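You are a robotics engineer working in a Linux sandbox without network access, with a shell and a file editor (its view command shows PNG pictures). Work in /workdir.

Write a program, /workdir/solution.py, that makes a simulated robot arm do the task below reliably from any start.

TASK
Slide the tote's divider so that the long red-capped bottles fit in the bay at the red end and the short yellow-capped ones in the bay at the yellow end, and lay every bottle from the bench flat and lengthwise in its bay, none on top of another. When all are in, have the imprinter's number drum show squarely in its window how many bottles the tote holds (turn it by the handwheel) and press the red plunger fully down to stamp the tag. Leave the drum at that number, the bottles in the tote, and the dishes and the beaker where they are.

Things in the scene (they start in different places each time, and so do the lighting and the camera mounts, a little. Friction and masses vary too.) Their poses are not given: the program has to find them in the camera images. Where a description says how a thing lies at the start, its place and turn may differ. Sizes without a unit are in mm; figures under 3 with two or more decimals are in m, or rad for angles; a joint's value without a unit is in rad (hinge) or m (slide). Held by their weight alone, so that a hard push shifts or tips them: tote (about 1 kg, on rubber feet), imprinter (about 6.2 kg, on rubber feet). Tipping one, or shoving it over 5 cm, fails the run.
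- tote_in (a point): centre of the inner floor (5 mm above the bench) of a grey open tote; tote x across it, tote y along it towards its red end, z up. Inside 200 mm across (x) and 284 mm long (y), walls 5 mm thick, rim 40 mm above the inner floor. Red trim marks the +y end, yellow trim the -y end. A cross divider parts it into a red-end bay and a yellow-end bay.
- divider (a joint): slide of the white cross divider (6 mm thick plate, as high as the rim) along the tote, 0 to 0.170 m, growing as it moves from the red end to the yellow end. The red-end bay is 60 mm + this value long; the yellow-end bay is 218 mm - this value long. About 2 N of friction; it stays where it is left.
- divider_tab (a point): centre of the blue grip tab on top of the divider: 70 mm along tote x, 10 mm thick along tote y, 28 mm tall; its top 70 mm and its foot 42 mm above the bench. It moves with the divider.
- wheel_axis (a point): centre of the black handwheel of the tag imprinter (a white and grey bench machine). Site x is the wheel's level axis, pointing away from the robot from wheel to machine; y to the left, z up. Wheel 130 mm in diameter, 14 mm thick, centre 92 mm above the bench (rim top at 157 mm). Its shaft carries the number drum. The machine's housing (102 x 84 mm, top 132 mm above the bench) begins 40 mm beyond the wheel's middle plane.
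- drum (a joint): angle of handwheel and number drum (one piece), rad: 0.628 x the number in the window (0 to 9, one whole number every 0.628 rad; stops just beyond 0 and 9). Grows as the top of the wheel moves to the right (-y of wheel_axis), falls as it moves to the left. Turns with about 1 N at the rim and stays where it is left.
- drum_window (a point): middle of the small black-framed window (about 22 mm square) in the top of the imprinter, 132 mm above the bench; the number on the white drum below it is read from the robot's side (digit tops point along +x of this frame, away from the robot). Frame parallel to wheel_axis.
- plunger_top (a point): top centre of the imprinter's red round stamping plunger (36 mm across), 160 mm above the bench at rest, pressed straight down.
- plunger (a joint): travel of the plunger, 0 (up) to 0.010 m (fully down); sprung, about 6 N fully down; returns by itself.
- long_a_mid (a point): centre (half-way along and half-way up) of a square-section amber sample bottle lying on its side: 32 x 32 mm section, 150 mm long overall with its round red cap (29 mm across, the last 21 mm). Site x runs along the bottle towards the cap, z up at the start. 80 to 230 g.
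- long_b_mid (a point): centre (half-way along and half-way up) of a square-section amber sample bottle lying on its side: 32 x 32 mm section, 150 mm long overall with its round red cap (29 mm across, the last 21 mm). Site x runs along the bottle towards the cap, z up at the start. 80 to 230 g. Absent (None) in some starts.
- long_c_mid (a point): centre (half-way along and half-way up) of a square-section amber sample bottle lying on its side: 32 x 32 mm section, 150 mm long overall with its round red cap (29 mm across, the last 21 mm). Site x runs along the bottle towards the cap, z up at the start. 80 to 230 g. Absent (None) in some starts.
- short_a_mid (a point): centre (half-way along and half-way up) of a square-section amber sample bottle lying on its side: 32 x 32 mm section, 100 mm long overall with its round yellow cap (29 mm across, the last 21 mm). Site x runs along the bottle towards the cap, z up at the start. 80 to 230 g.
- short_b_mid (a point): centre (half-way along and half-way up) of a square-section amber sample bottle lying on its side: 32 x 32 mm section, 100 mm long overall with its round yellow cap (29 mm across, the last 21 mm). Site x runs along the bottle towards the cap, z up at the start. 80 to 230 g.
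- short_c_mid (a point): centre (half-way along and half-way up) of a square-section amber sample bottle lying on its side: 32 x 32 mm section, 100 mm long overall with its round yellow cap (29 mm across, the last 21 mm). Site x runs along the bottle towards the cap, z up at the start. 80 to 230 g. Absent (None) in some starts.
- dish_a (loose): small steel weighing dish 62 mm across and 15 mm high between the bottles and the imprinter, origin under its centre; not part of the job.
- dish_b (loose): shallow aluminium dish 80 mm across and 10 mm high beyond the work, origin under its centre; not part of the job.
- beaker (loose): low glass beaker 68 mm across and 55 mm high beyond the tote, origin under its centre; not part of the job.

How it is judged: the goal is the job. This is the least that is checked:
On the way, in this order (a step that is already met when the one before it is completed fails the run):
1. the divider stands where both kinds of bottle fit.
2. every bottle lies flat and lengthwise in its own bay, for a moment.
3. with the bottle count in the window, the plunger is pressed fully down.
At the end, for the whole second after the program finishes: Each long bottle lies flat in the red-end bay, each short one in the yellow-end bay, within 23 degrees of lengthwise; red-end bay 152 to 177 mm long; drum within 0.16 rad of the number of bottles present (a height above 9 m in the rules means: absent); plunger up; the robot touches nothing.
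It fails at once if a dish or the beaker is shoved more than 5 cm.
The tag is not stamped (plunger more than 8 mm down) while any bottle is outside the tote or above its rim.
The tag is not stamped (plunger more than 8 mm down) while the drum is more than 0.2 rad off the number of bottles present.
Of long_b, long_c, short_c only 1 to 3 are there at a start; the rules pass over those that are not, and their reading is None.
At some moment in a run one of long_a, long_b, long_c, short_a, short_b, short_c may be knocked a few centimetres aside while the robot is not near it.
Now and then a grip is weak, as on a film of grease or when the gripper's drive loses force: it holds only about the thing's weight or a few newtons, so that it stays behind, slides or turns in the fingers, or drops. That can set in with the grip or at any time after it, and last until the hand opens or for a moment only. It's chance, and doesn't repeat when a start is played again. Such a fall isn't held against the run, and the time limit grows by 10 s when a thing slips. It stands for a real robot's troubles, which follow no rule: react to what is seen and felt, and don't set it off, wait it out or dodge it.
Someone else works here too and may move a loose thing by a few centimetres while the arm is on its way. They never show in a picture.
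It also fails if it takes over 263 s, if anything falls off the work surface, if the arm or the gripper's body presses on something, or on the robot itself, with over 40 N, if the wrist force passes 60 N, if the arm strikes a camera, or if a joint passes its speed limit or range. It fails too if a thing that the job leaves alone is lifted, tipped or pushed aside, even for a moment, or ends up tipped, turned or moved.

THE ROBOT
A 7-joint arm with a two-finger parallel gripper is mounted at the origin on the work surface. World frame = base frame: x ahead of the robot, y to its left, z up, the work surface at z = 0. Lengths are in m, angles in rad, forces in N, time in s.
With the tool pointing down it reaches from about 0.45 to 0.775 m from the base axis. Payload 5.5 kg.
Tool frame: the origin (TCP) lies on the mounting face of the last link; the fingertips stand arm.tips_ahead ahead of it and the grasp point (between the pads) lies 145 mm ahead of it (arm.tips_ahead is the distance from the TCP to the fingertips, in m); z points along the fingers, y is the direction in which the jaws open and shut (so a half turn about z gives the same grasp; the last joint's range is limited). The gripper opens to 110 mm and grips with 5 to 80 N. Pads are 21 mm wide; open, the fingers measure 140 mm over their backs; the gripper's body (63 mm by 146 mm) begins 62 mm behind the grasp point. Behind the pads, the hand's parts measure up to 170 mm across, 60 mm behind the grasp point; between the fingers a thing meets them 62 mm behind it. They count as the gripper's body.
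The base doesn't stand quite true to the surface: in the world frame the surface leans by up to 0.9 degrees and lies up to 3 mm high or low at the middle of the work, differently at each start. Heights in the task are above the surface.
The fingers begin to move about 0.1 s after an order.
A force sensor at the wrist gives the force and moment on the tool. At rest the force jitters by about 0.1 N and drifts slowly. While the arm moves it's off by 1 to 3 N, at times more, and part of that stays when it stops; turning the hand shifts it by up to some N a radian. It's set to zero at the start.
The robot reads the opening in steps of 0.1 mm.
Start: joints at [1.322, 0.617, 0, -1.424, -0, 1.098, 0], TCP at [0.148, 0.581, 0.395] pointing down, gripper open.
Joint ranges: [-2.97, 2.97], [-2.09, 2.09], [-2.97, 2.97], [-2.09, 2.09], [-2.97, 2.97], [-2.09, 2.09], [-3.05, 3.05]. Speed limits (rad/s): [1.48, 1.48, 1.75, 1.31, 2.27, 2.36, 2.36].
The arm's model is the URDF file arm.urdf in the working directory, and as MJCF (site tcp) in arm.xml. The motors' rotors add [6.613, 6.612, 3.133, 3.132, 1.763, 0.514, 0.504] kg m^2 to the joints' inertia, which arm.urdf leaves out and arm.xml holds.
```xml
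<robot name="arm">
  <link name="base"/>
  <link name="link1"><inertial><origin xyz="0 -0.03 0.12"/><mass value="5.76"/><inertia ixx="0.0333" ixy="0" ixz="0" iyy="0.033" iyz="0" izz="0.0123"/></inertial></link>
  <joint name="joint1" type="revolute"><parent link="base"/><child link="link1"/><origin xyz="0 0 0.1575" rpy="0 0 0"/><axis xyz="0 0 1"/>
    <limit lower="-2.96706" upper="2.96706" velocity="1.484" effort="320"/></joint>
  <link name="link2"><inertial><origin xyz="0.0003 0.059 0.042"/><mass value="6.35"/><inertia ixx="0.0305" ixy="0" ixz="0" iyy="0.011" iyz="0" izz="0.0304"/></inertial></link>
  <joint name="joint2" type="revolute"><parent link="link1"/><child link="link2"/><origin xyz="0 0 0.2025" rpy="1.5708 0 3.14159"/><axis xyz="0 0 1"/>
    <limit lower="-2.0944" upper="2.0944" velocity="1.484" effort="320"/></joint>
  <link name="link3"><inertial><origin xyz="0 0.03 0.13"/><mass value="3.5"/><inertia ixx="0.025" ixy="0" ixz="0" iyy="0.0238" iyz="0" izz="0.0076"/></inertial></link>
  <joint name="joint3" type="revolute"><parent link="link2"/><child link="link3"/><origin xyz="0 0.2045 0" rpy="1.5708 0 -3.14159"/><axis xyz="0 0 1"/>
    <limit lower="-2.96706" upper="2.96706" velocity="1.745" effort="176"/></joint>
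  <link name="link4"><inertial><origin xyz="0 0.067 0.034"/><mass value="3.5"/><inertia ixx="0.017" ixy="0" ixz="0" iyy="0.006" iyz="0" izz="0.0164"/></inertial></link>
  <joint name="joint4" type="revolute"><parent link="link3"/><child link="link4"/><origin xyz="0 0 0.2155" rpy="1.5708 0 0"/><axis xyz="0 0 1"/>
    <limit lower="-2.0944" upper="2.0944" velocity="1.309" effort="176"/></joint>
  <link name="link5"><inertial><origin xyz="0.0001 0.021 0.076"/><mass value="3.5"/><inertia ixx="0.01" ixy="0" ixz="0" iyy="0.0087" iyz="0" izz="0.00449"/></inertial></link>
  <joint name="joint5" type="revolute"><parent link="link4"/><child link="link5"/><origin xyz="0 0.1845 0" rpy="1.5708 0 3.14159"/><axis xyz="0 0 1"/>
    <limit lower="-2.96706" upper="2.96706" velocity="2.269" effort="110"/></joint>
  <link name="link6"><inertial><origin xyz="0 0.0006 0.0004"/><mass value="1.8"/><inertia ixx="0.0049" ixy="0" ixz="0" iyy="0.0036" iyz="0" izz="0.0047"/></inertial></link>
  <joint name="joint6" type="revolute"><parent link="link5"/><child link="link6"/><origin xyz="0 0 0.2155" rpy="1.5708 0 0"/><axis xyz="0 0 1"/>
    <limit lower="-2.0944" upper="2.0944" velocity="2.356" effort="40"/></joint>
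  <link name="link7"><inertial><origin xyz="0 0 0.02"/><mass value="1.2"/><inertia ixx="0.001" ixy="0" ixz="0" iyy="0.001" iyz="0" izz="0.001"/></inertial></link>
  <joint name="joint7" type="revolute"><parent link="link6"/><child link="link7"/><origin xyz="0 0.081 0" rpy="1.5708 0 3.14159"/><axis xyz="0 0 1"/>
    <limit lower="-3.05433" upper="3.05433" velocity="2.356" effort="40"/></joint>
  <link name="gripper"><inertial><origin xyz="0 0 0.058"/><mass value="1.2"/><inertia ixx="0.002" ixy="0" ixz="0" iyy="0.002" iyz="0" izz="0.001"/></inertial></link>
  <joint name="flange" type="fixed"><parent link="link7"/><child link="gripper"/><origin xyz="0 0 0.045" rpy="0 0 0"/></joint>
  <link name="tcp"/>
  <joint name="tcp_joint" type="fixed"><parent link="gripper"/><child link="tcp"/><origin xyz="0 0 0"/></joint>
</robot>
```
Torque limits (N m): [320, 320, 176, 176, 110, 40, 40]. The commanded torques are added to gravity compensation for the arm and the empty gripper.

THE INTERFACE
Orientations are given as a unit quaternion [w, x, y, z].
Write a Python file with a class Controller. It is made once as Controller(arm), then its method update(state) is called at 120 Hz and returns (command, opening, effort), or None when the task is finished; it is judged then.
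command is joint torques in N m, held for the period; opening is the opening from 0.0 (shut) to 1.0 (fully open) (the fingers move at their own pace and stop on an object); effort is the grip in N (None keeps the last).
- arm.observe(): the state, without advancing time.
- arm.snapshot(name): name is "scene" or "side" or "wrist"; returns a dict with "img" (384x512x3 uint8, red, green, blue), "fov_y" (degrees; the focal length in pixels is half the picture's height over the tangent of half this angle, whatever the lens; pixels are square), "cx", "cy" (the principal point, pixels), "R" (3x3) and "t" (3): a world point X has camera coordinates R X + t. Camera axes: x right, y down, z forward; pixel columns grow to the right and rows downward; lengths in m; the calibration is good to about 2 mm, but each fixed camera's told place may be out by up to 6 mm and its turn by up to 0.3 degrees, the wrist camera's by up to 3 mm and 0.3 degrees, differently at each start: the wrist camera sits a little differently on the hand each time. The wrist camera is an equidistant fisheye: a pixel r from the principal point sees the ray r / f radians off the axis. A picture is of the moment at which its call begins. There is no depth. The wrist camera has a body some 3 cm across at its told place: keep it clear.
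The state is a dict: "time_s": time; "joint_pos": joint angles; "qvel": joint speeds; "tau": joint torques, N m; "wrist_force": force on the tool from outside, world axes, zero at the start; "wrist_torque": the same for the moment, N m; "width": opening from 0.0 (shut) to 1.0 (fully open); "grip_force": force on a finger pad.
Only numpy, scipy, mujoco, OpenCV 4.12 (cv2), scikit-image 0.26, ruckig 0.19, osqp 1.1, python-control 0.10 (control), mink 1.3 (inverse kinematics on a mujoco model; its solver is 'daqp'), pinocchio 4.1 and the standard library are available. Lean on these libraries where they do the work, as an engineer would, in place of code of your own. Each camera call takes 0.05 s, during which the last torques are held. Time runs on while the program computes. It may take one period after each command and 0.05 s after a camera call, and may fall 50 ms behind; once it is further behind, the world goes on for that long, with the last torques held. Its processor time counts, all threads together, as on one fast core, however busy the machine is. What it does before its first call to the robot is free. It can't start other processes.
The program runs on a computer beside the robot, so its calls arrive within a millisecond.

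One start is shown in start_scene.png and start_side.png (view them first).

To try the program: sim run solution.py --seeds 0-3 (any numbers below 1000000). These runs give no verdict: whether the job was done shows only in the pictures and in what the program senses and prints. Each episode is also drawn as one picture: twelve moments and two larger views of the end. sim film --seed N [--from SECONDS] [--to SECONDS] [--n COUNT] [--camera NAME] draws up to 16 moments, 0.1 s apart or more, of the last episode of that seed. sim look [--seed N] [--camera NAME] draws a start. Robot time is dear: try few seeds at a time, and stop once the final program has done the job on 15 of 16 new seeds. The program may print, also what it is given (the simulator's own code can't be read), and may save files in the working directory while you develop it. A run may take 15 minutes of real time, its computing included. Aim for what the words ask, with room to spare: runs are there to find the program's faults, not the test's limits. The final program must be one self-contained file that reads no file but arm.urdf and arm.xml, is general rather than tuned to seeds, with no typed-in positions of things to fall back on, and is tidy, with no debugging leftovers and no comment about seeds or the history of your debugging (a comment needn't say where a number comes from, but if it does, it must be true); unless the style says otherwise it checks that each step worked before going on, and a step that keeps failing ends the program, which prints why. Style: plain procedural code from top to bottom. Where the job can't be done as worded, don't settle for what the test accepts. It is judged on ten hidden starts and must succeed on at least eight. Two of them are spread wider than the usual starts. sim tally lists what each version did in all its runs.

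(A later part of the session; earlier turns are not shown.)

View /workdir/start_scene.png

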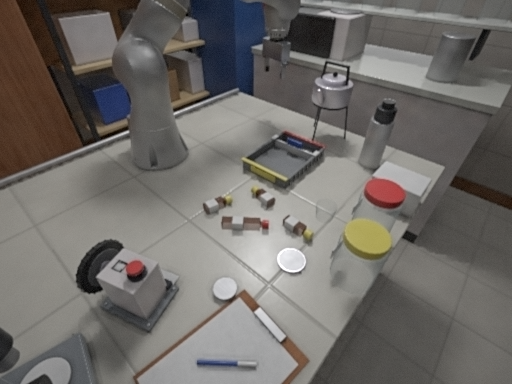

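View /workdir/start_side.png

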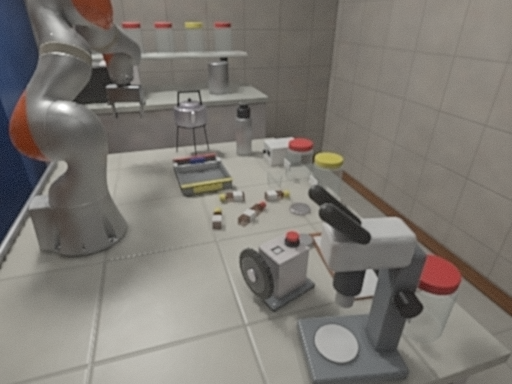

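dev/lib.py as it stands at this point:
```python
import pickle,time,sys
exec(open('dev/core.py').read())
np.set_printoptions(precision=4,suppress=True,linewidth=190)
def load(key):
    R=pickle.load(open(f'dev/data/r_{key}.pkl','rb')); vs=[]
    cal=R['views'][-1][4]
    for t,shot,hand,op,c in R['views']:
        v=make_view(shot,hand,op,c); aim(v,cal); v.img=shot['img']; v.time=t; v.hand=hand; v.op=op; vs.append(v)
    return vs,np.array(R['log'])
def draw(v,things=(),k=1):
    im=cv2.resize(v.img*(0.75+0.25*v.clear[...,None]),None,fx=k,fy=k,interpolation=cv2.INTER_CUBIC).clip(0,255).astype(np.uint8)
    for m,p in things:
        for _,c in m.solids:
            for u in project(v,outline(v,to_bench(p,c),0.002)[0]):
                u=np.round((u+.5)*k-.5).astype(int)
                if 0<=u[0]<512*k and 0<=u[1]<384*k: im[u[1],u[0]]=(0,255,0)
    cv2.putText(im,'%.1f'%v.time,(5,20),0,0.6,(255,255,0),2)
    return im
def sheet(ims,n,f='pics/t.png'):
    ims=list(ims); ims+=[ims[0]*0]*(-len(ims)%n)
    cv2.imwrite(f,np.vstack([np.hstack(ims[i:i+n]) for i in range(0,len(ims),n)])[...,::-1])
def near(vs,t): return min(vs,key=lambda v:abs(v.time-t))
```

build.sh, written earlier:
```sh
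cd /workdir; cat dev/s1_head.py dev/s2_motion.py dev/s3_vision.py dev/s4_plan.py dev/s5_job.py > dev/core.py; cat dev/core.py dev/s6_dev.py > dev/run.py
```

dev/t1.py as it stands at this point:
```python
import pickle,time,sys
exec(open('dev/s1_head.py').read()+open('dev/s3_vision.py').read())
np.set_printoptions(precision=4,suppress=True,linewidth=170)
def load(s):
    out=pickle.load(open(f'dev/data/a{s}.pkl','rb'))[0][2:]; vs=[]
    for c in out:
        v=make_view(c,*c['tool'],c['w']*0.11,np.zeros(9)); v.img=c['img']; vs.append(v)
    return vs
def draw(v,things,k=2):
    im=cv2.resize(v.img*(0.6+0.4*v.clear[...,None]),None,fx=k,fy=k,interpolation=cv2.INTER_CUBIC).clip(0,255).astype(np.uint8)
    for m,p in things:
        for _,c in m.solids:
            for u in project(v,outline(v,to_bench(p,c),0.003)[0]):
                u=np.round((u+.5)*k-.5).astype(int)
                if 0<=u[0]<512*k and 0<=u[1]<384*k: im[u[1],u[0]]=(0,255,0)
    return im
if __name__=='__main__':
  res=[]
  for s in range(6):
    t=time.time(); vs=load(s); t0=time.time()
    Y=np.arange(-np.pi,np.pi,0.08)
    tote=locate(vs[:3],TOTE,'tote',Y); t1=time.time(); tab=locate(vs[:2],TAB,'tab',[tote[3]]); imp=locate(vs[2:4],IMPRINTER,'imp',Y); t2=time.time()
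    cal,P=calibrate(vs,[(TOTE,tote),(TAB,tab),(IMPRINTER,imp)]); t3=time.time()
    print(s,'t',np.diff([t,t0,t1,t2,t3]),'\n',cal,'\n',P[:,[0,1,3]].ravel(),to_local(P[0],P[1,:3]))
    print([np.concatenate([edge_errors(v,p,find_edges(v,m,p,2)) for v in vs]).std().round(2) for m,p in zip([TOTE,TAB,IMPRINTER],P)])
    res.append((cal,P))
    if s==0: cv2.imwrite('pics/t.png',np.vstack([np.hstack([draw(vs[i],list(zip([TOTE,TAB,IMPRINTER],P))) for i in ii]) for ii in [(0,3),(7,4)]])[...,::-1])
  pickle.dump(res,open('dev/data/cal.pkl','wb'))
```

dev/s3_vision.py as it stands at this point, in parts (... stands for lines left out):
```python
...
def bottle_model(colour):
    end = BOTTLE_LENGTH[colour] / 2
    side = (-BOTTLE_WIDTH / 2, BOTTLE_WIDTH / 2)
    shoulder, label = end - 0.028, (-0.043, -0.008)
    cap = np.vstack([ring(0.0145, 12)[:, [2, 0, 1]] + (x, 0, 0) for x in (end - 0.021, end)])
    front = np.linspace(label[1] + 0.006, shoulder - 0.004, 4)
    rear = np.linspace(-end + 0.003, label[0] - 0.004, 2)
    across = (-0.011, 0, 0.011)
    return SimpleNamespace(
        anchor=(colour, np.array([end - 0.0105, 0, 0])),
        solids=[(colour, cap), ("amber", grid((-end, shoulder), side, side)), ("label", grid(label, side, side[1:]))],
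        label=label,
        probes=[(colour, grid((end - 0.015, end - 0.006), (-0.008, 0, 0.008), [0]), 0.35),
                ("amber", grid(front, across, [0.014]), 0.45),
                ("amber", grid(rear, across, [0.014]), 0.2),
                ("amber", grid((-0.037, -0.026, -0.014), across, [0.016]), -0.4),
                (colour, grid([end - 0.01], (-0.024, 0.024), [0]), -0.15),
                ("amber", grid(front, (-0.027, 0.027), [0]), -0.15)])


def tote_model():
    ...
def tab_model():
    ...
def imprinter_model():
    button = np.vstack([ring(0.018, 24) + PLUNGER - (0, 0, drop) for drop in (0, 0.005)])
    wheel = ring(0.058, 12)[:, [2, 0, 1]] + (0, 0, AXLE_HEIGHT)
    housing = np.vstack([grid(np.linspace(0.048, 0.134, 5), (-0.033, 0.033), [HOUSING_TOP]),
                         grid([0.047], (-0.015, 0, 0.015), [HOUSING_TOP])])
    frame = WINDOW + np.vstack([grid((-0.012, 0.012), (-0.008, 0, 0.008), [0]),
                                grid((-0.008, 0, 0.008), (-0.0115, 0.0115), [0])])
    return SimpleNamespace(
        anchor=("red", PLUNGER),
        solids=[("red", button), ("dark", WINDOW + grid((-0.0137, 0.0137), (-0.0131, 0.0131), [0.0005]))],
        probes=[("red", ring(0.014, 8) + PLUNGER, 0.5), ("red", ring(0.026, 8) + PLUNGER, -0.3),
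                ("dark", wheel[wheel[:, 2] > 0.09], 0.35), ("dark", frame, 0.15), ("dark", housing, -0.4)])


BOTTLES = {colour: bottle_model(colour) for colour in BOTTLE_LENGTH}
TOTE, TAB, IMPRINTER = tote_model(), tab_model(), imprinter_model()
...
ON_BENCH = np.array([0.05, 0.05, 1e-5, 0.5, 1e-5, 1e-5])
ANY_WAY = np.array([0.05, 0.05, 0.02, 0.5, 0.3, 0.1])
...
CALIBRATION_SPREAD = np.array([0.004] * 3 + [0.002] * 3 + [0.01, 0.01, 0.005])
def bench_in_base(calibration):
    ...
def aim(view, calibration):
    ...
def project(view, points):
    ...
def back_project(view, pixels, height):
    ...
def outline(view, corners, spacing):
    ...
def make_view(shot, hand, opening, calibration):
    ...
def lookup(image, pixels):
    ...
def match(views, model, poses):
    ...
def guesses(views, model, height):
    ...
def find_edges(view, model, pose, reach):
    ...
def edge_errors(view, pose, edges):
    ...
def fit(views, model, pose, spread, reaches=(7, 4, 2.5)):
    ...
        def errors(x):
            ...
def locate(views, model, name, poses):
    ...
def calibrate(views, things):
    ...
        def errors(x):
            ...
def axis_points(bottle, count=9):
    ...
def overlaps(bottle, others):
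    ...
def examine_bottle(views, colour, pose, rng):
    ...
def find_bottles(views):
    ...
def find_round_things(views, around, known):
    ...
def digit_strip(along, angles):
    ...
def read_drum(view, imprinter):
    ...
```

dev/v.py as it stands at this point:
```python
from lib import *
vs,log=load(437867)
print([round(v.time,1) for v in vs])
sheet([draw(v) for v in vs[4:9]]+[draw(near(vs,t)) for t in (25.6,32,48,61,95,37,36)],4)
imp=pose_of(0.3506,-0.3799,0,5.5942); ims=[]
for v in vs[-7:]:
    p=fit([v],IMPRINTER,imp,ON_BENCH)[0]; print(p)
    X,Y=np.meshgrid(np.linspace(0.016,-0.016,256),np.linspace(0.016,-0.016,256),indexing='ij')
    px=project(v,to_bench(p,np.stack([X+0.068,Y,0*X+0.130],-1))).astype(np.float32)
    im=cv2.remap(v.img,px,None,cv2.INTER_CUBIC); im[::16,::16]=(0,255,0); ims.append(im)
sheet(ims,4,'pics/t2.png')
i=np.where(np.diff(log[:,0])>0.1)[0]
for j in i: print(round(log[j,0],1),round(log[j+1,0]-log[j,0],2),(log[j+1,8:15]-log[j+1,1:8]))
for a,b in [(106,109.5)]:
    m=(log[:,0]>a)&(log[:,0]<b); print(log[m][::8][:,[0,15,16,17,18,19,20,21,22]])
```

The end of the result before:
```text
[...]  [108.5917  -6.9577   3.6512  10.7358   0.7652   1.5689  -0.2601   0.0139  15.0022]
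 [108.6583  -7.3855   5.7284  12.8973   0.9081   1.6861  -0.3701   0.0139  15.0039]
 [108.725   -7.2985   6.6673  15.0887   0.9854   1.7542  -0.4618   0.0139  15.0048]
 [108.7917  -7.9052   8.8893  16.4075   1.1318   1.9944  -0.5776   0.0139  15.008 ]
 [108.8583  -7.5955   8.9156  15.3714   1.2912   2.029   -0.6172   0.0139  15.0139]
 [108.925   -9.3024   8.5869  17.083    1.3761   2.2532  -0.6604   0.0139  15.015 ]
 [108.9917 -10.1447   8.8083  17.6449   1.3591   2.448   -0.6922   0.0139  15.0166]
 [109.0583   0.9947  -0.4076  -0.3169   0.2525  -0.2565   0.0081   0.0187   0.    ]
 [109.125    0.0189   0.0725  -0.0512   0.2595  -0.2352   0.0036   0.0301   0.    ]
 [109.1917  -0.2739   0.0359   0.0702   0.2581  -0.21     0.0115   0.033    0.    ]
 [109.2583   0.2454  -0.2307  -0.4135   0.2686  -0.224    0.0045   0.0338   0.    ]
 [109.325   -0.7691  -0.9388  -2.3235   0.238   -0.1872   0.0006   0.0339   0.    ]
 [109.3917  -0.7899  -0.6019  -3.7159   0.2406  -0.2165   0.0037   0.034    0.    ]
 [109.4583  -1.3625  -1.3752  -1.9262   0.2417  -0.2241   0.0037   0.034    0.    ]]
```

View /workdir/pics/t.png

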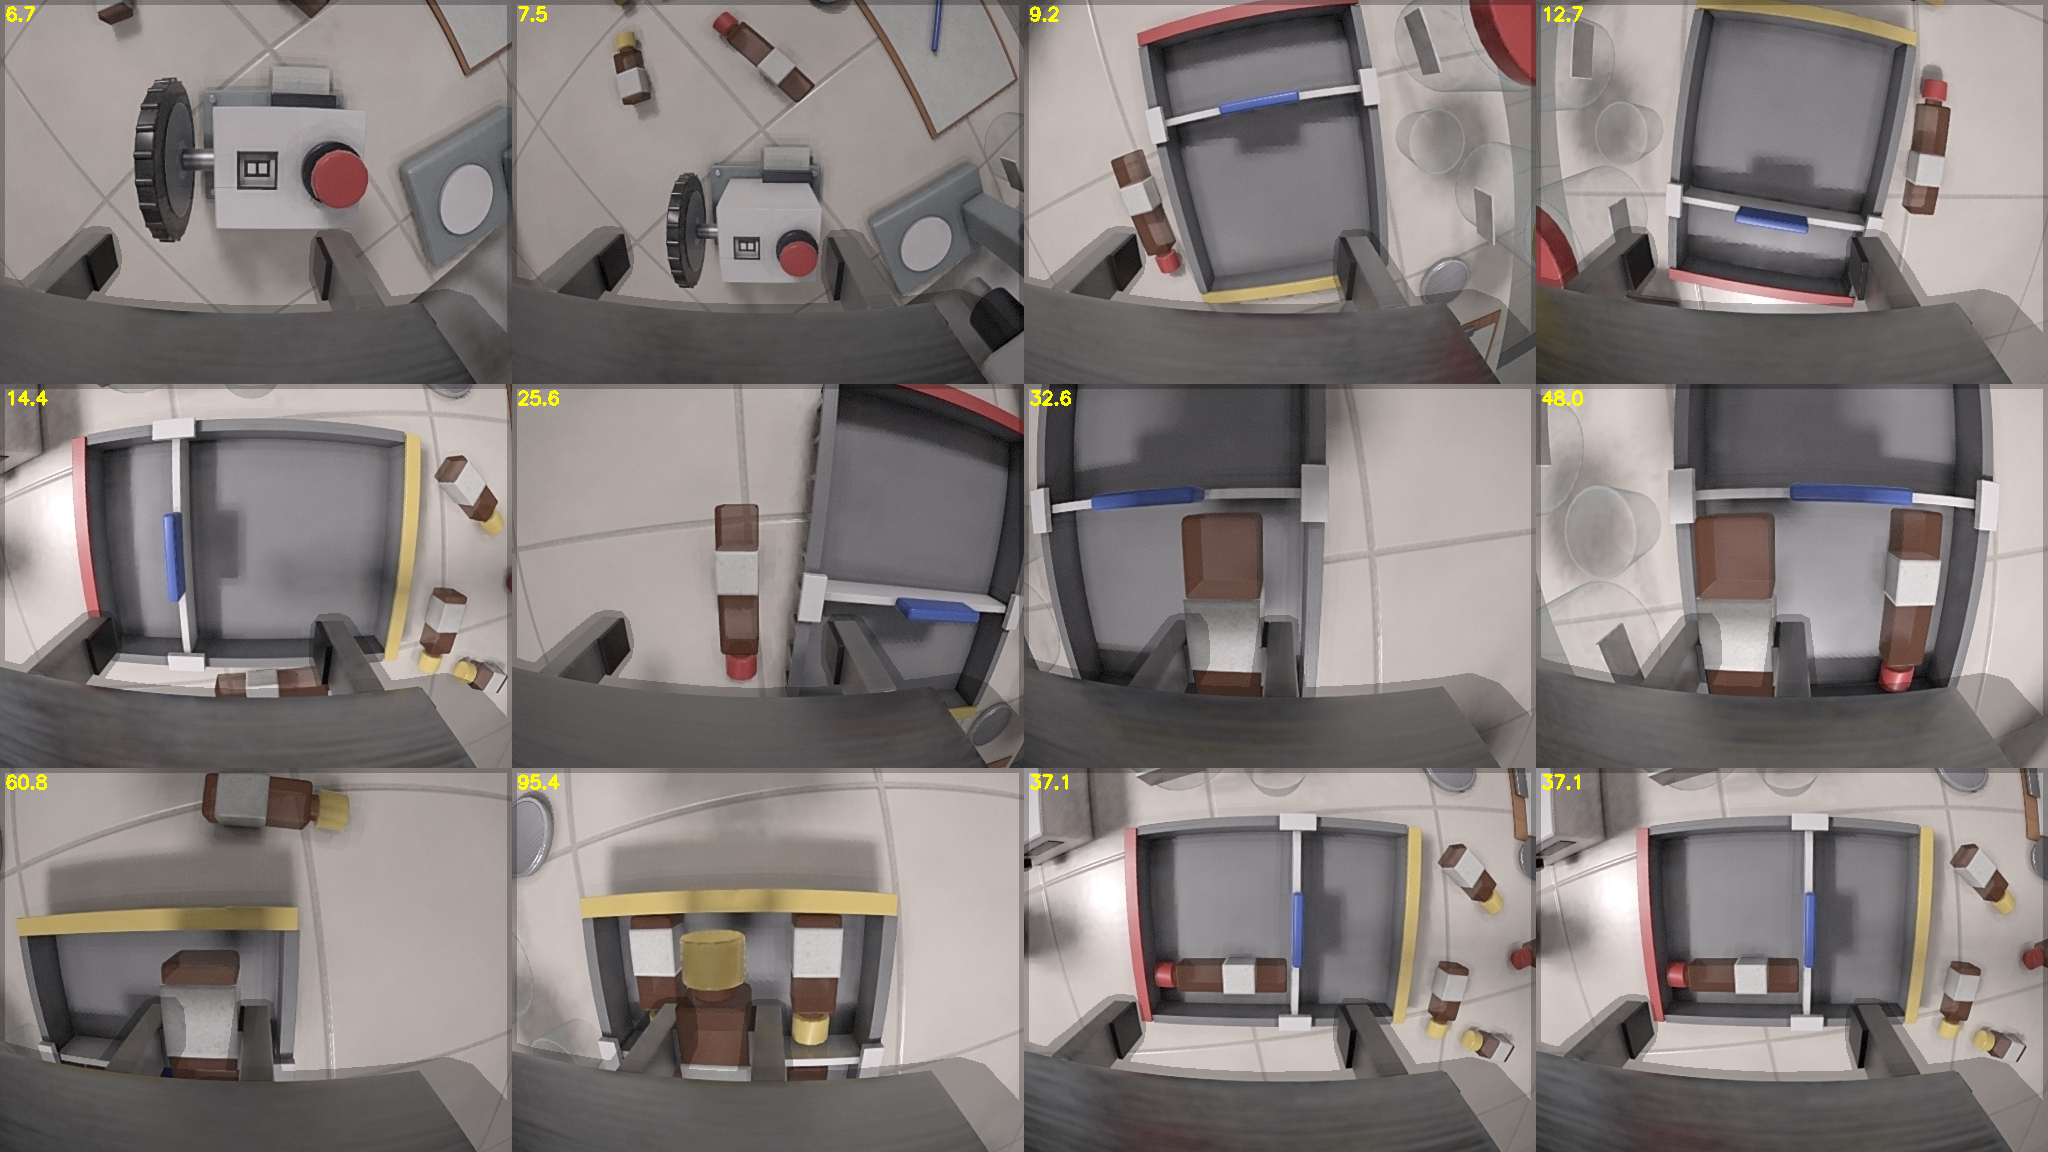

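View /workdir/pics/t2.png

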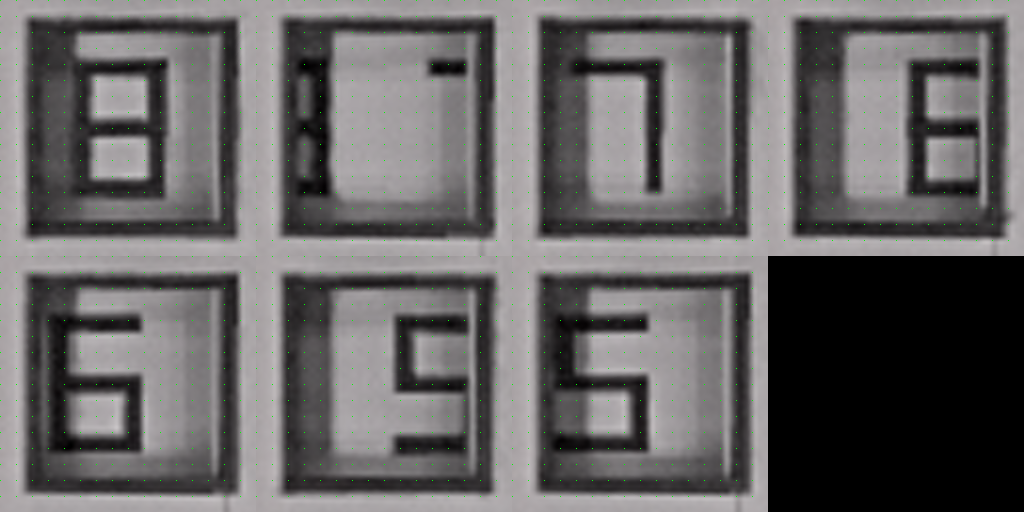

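```bash
cd /workdir; cat > dev/t4.py <<'E'
from lib import *
vs,log=load(437867)
sets=[([v for v in vs if v.time<24],[('yellow',[0.502,-0.0732,0.016,2.92]),('yellow',[0.4066,-0.1632,.016,1.0724]),('red',[0.4718,0.1182,.016,4.6429]),('yellow',[0.654,-0.1211,.016,3.9423]),('red',[0.5471,-0.2746,.016,1.6905])])]
sets[0][0].append(near(vs,25.6))
views,bs=sets[0]
d=np.array([0.0145,0.021,0.0,0.0,0.016,0.028,0.0,-0.043,-0.008,0.016,0.016,0.0])
names='capr caplen capend capz half shoulder base l0 l1 lz lw bodyz'.split()
def model(colour,d):
    end=BOTTLE_LENGTH[colour]/2; side=(-d[4],d[4])
    cap=np.vstack([ring(d[0],12)[:,[2,0,1]]+(x,0,d[3]) for x in (end-d[1],end+d[2])])
    return SimpleNamespace(label=(d[7],d[8]),solids=[(colour,cap),('amber',grid((-end+d[6],end-d[5]),side,np.array(side)+d[11])),('label',grid((d[7],d[8]),(-d[10],d[10]),[d[9]]))])
X=np.r_[d,np.concatenate([[p[0],p[1],p[3]] for c,p in bs])]
for it in range(4):
    E=[]
    for i,(c,p) in enumerate(bs):
        m=model(c,X[:12]); x=X[12+3*i:15+3*i]; P=pose_of(x[0],x[1],0.016,x[2])
        for v in views:
            for j,sol in enumerate(m.solids):
                e=find_edges(v,SimpleNamespace(solids=[sol],label=m.label),P,3)
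                if len(e[0]): lo,hi=sol[1].min(0),sol[1].max(0); E.append((i,j,v,(e[0]-lo)/np.maximum(hi-lo,1e-9),e))
    def f(X):
        ms=[model(c,X[:12]) for c,p in bs]; out=[(X[:12]-d)/np.r_[[0.003]*11,0.0001]]
        for i,j,v,u,e in E:
            x=X[12+3*i:15+3*i]; c=ms[i].solids[j][1]; lo,hi=c.min(0),c.max(0)
            out.append(edge_errors(v,pose_of(x[0],x[1],0.016,x[2]),(lo+u*(hi-lo),e[1],e[2])))
        return np.concatenate(out)
    r=least_squares(f,X,loss='cauchy',f_scale=0.6,x_scale='jac',max_nfev=6); X=r.x; print(dict(zip(names,(X[:12]*1000).round(1).tolist())),r.fun.std())
th=[(model(c,X[:12]),pose_of(X[12+3*i],X[13+3*i],.016,X[14+3*i])) for i,(c,p) in enumerate(bs)]
ims=[]
for v,i in [(near(vs,25.6),2),(near(vs,9.2),2),(near(vs,14.4),3),(near(vs,21),0),(near(vs,21),3),(near(vs,22),4)]:
    u=(project(v,th[i][1][:3])*4).astype(int); im=np.pad(draw(v,th,4),((400,400),(400,400),(0,0))); ims.append(im[u[1]+50:u[1]+750,u[0]+100:u[0]+700])
sheet(ims,3)
E
python dev/t4.py
```

View /workdir/pics/t.png

```text
{'capr': 13.6, 'caplen': 20.7, 'capend': -0.3, 'capz': 1.9, 'half': 15.1, 'shoulder': 29.2, 'base': -0.0, 'l0': -41.5, 'l1': -7.1, 'lz': 17.1, 'lw': 16.0, 'bodyz': 0.4} 0.544026006391986
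{'capr': 13.5, 'caplen': 20.7, 'capend': -1.3, 'capz': 1.9, 'half': 15.1, 'shoulder': 29.0, 'base': -0.0, 'l0': -41.5, 'l1': -7.1, 'lz': 17.1, 'lw': 16.0, 'bodyz': 0.9} 0.472737795544253
{'capr': 13.5, 'caplen': 20.7, 'capend': -1.8, 'capz': 2.1, 'half': 15.1, 'shoulder': 29.1, 'base': -0.1, 'l0': -41.7, 'l1': -7.3, 'lz': 17.2, 'lw': 16.0, 'bodyz': 1.3} 0.49848278513291133
{'capr': 13.5, 'caplen': 20.6, 'capend': -1.9, 'capz': 2.2, 'half': 15.1, 'shoulder': 29.1, 'base': -0.1, 'l0': -41.7, 'l1': -7.3, 'lz': 17.2, 'lw': 16.0, 'bodyz': 1.3} 0.49568872875509457
```

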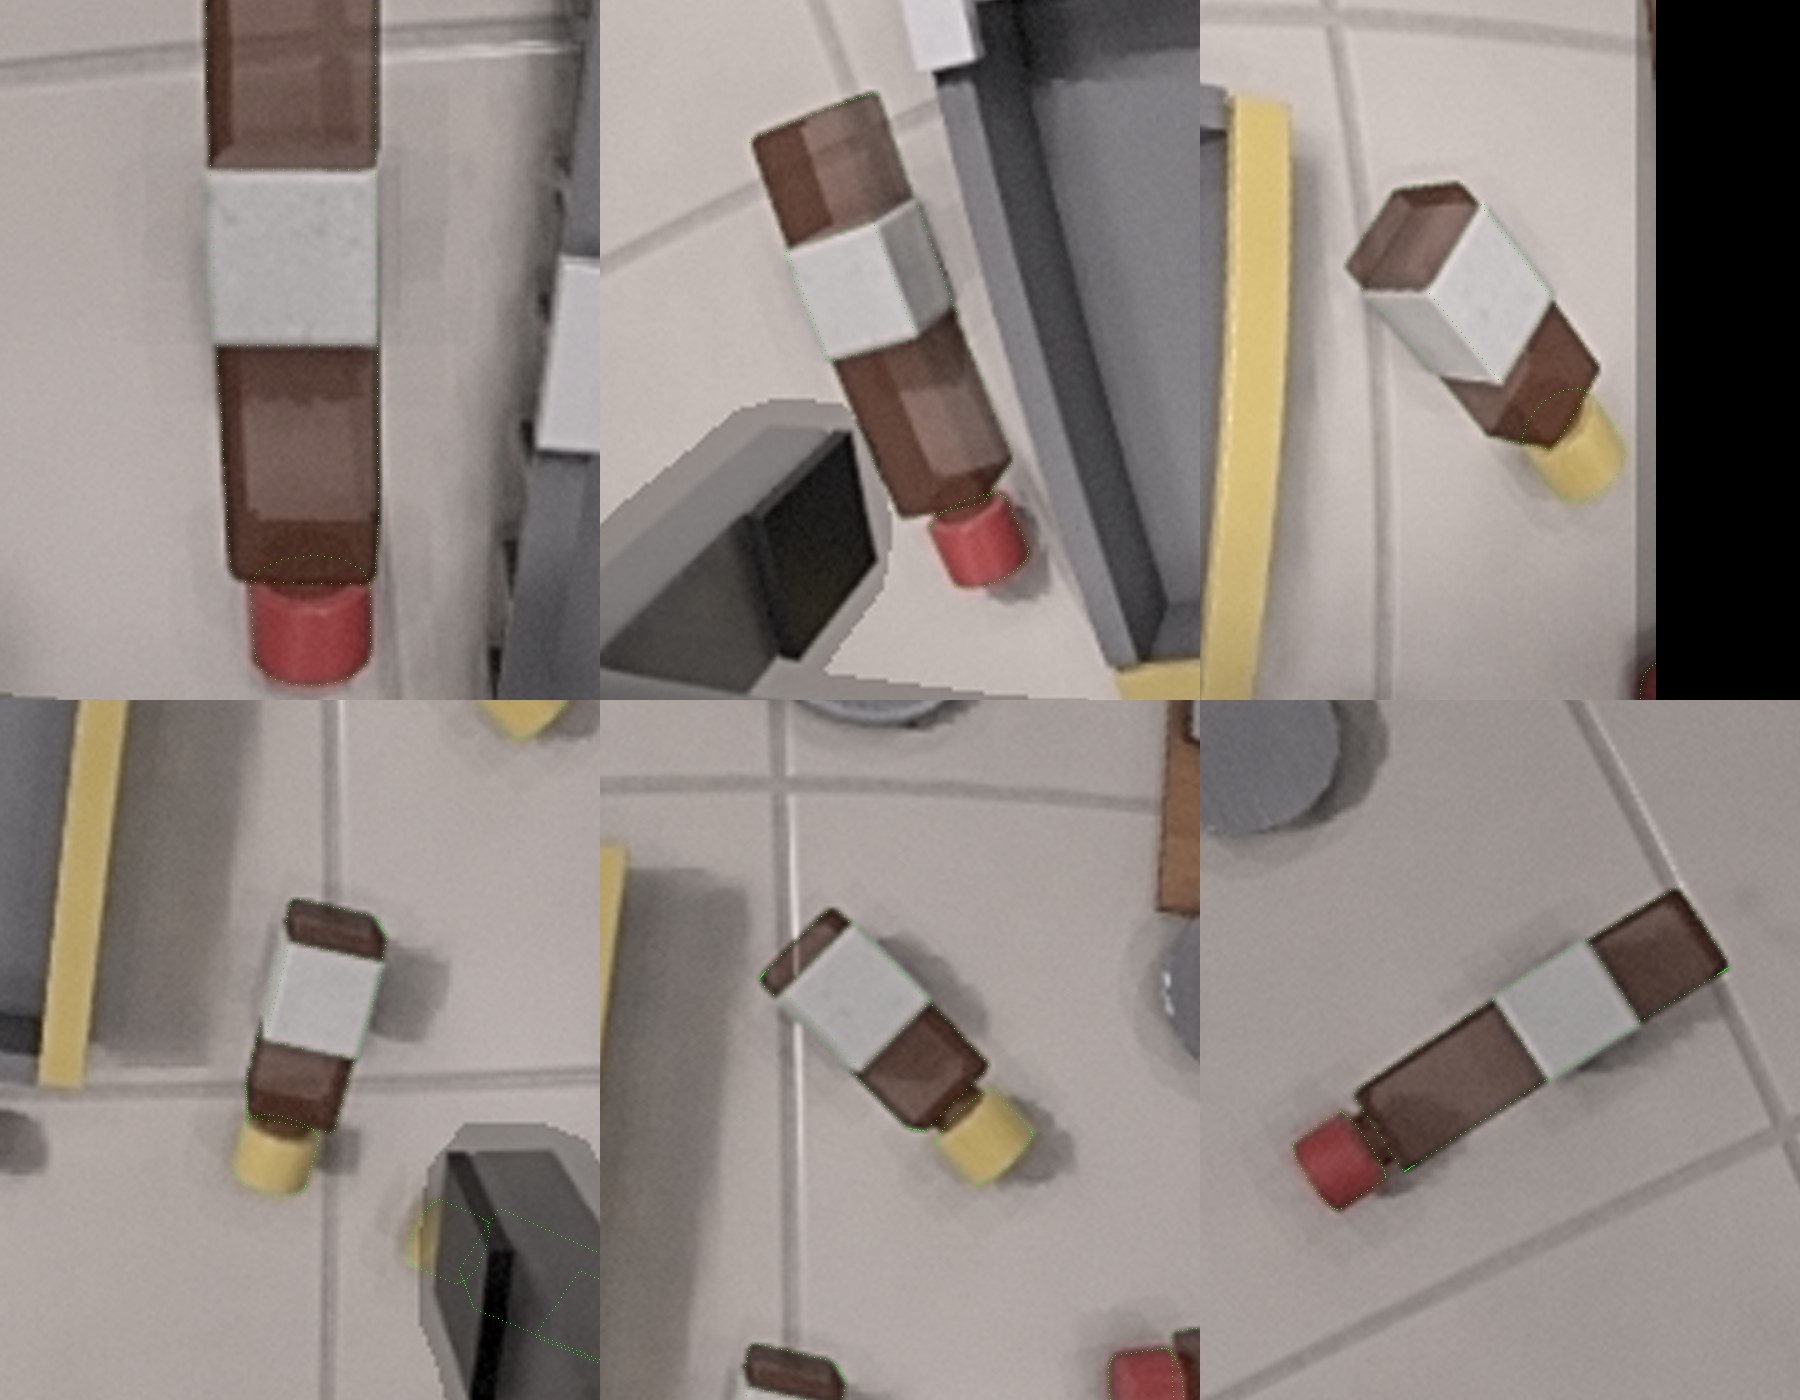

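```bash
cd /workdir; python - <<'E'
s=open('dev/s3_vision.py').read()
s=s.replace('''    end = BOTTLE_LENGTH[colour] / 2
    side = (-BOTTLE_WIDTH / 2, BOTTLE_WIDTH / 2)
    shoulder, label = end - 0.028, (-0.043, -0.008)
    cap = np.vstack([ring(0.0145, 12)[:, [2, 0, 1]] + (x, 0, 0) for x in (end - 0.021, end)])
''','''    """The sizes are those of the outlines in the pictures, which rounded edges make a little smaller."""
    end, side = BOTTLE_LENGTH[colour] / 2, (-0.0152, 0.0152)
    shoulder, label = end - 0.029, (-0.042, -0.0075)
    cap = np.vstack([ring(0.0137, 12)[:, [2, 0, 1]] + (x, 0, 0) for x in (end - 0.021, end - 0.0015)])
''').replace('''("amber", grid((-end, shoulder), side, side)), ("label", grid(label, side, side[1:]))],''','''("amber", grid((-end, shoulder), side, side)),
                ("label", grid(label, (-0.016, 0.016), [0.016]))],''')
s=s.replace('''    wheel = ring(0.058, 12)[:, [2, 0, 1]] + (0, 0, AXLE_HEIGHT)
''','''    wheel = ring(0.058, 12)[:, [2, 0, 1]] + (0, 0, AXLE_HEIGHT)
    tyre = np.vstack([ring(0.0645, 40)[:, [2, 0, 1]] + (x, 0, AXLE_HEIGHT) for x in (-0.007, 0.007)])
''').replace('''solids=[("red", button), ("dark", WINDOW + grid((-0.0137, 0.0137), (-0.0131, 0.0131), [0.0005]))],''','''solids=[("red", button), ("dark", tyre),
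                ("dark", WINDOW + grid((-0.0137, 0.0137), (-0.0131, 0.0131), [0.0005]))],''')
open('dev/s3_vision.py','w').write(s)
E
sh dev/build.sh; cat > dev/t5.py <<'E'
from lib import *
vs,log=load(437867)
V=vs[:9]
T=pose_of(0.634,0.1346,0,6.1216); I=pose_of(0.3506,-0.3799,0,5.5942)
cal,P=calibrate(V,[(TOTE,T),(TAB,compose(T,pose_of(y=0.0554))),(IMPRINTER,I)]); print(cal,P)
for v in vs: aim(v,cal)
for v in vs[2:6]+vs[-7:]:
    p=fit([v],IMPRINTER,P[2],ON_BENCH)[0]; print(p,[edge_errors(v,p,find_edges(v,SimpleNamespace(solids=[s]),p,3)).mean().round(2) for s in IMPRINTER.solids])
sheet([draw(v,[(IMPRINTER,P[2])],3)[100:900,200:1200] for v in (vs[3],vs[4],vs[5],vs[2])],2)
ims=[]
for v in vs[-7:]:
    imprinter=fit([v],IMPRINTER,P[2],ON_BENCH)[0]
    step, half = 0.0125, 22
    along = np.arange(-0.011, 0.0111, 0.0005)
    angles = np.arange(-half, half + 1) * step
    surface = np.zeros((len(along), len(angles), 3)) + (WINDOW[0], 0, AXLE_HEIGHT)
    surface += np.stack(np.broadcast_arrays(along[:, None], DRUM_RADIUS * np.sin(angles),DRUM_RADIUS * np.cos(angles)), axis=-1)
    patch = cv2.remap(-v.contrast["dark"], project(v, to_bench(imprinter, surface)).astype(np.float32), None, cv2.INTER_LINEAR)
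    ink = 1 - patch / cv2.morphologyEx(patch, cv2.MORPH_CLOSE, np.ones((9, 9), np.uint8))
    a,m=read_drum(v,imprinter)
    ims.append(np.vstack([patch/130,ink,digit_strip(along,angles+a)])[:,::-1])
cv2.imwrite('pics/t2.png',cv2.resize(np.hstack(ims)*255,None,fx=5,fy=5,interpolation=0))
E
python dev/t5.py
```

View /workdir/pics/t.png

View /workdir/pics/t2.png

```text
[-0.0025 -0.0009  0.0032  0.0004  0.0003 -0.0001  0.0112  0.0044  0.0015] [[ 0.6339  0.1346  0.      6.1202  0.      0.    ]
 [ 0.6426  0.1895  0.     -0.1721  0.      0.    ]
 [ 0.3502 -0.3777  0.      5.5736  0.      0.    ]]
[ 0.3504 -0.3779  0.      5.5695  0.     -0.    ] [np.float64(0.03), np.float64(0.02), np.float64(-0.2)]
[ 0.3502 -0.3776  0.      5.5732  0.     -0.    ] [np.float64(0.79), np.float64(0.04), np.float64(0.05)]
[ 0.3499 -0.3777 -0.      5.5742  0.     -0.    ] [np.float64(1.13), np.float64(0.09), np.float64(0.24)]
[ 0.3505 -0.3775 -0.      5.5728  0.     -0.    ] [np.float64(0.68), np.float64(0.0), np.float64(0.11)]
[ 0.35   -0.3776 -0.      5.5732  0.      0.    ] [np.float64(1.16), np.float64(-0.02), np.float64(0.23)]
[ 0.35   -0.3777 -0.      5.5731  0.      0.    ] [np.float64(1.22), np.float64(0.0), np.float64(0.16)]
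[ 0.3512 -0.3779 -0.      5.5697  0.      0.    ] [np.float64(1.15), np.float64(-0.01), np.float64(0.32)]
[ 0.3517 -0.3782 -0.      5.5693  0.      0.    ] [np.float64(1.15), np.float64(-0.04), np.float64(0.2)]
[ 0.3518 -0.3783 -0.      5.5692  0.      0.    ] [np.float64(1.2), np.float64(0.01), np.float64(0.17)]
[ 0.3524 -0.3784 -0.      5.5677  0.      0.    ] [np.float64(1.15), np.float64(0.04), np.float64(0.28)]
[ 0.3525 -0.3784 -0.      5.5671  0.      0.    ] [np.float64(1.18), np.float64(0.02), np.float64(0.17)]
   drum 7.96 0.74 0.73
   drum 7.46 0.79 0.7
   drum 6.91 0.8 0.75
   drum 8.32 0.83 0.83
   drum 5.83 0.82 0.76
   drum 5.31 0.79 0.79
   drum 4.82 0.78 0.75
[ WARN:0@2.057] global loadsave.cpp:1063 imwrite_ Unsupported depth image for selected encoder is fallbacked to CV_8U.
```

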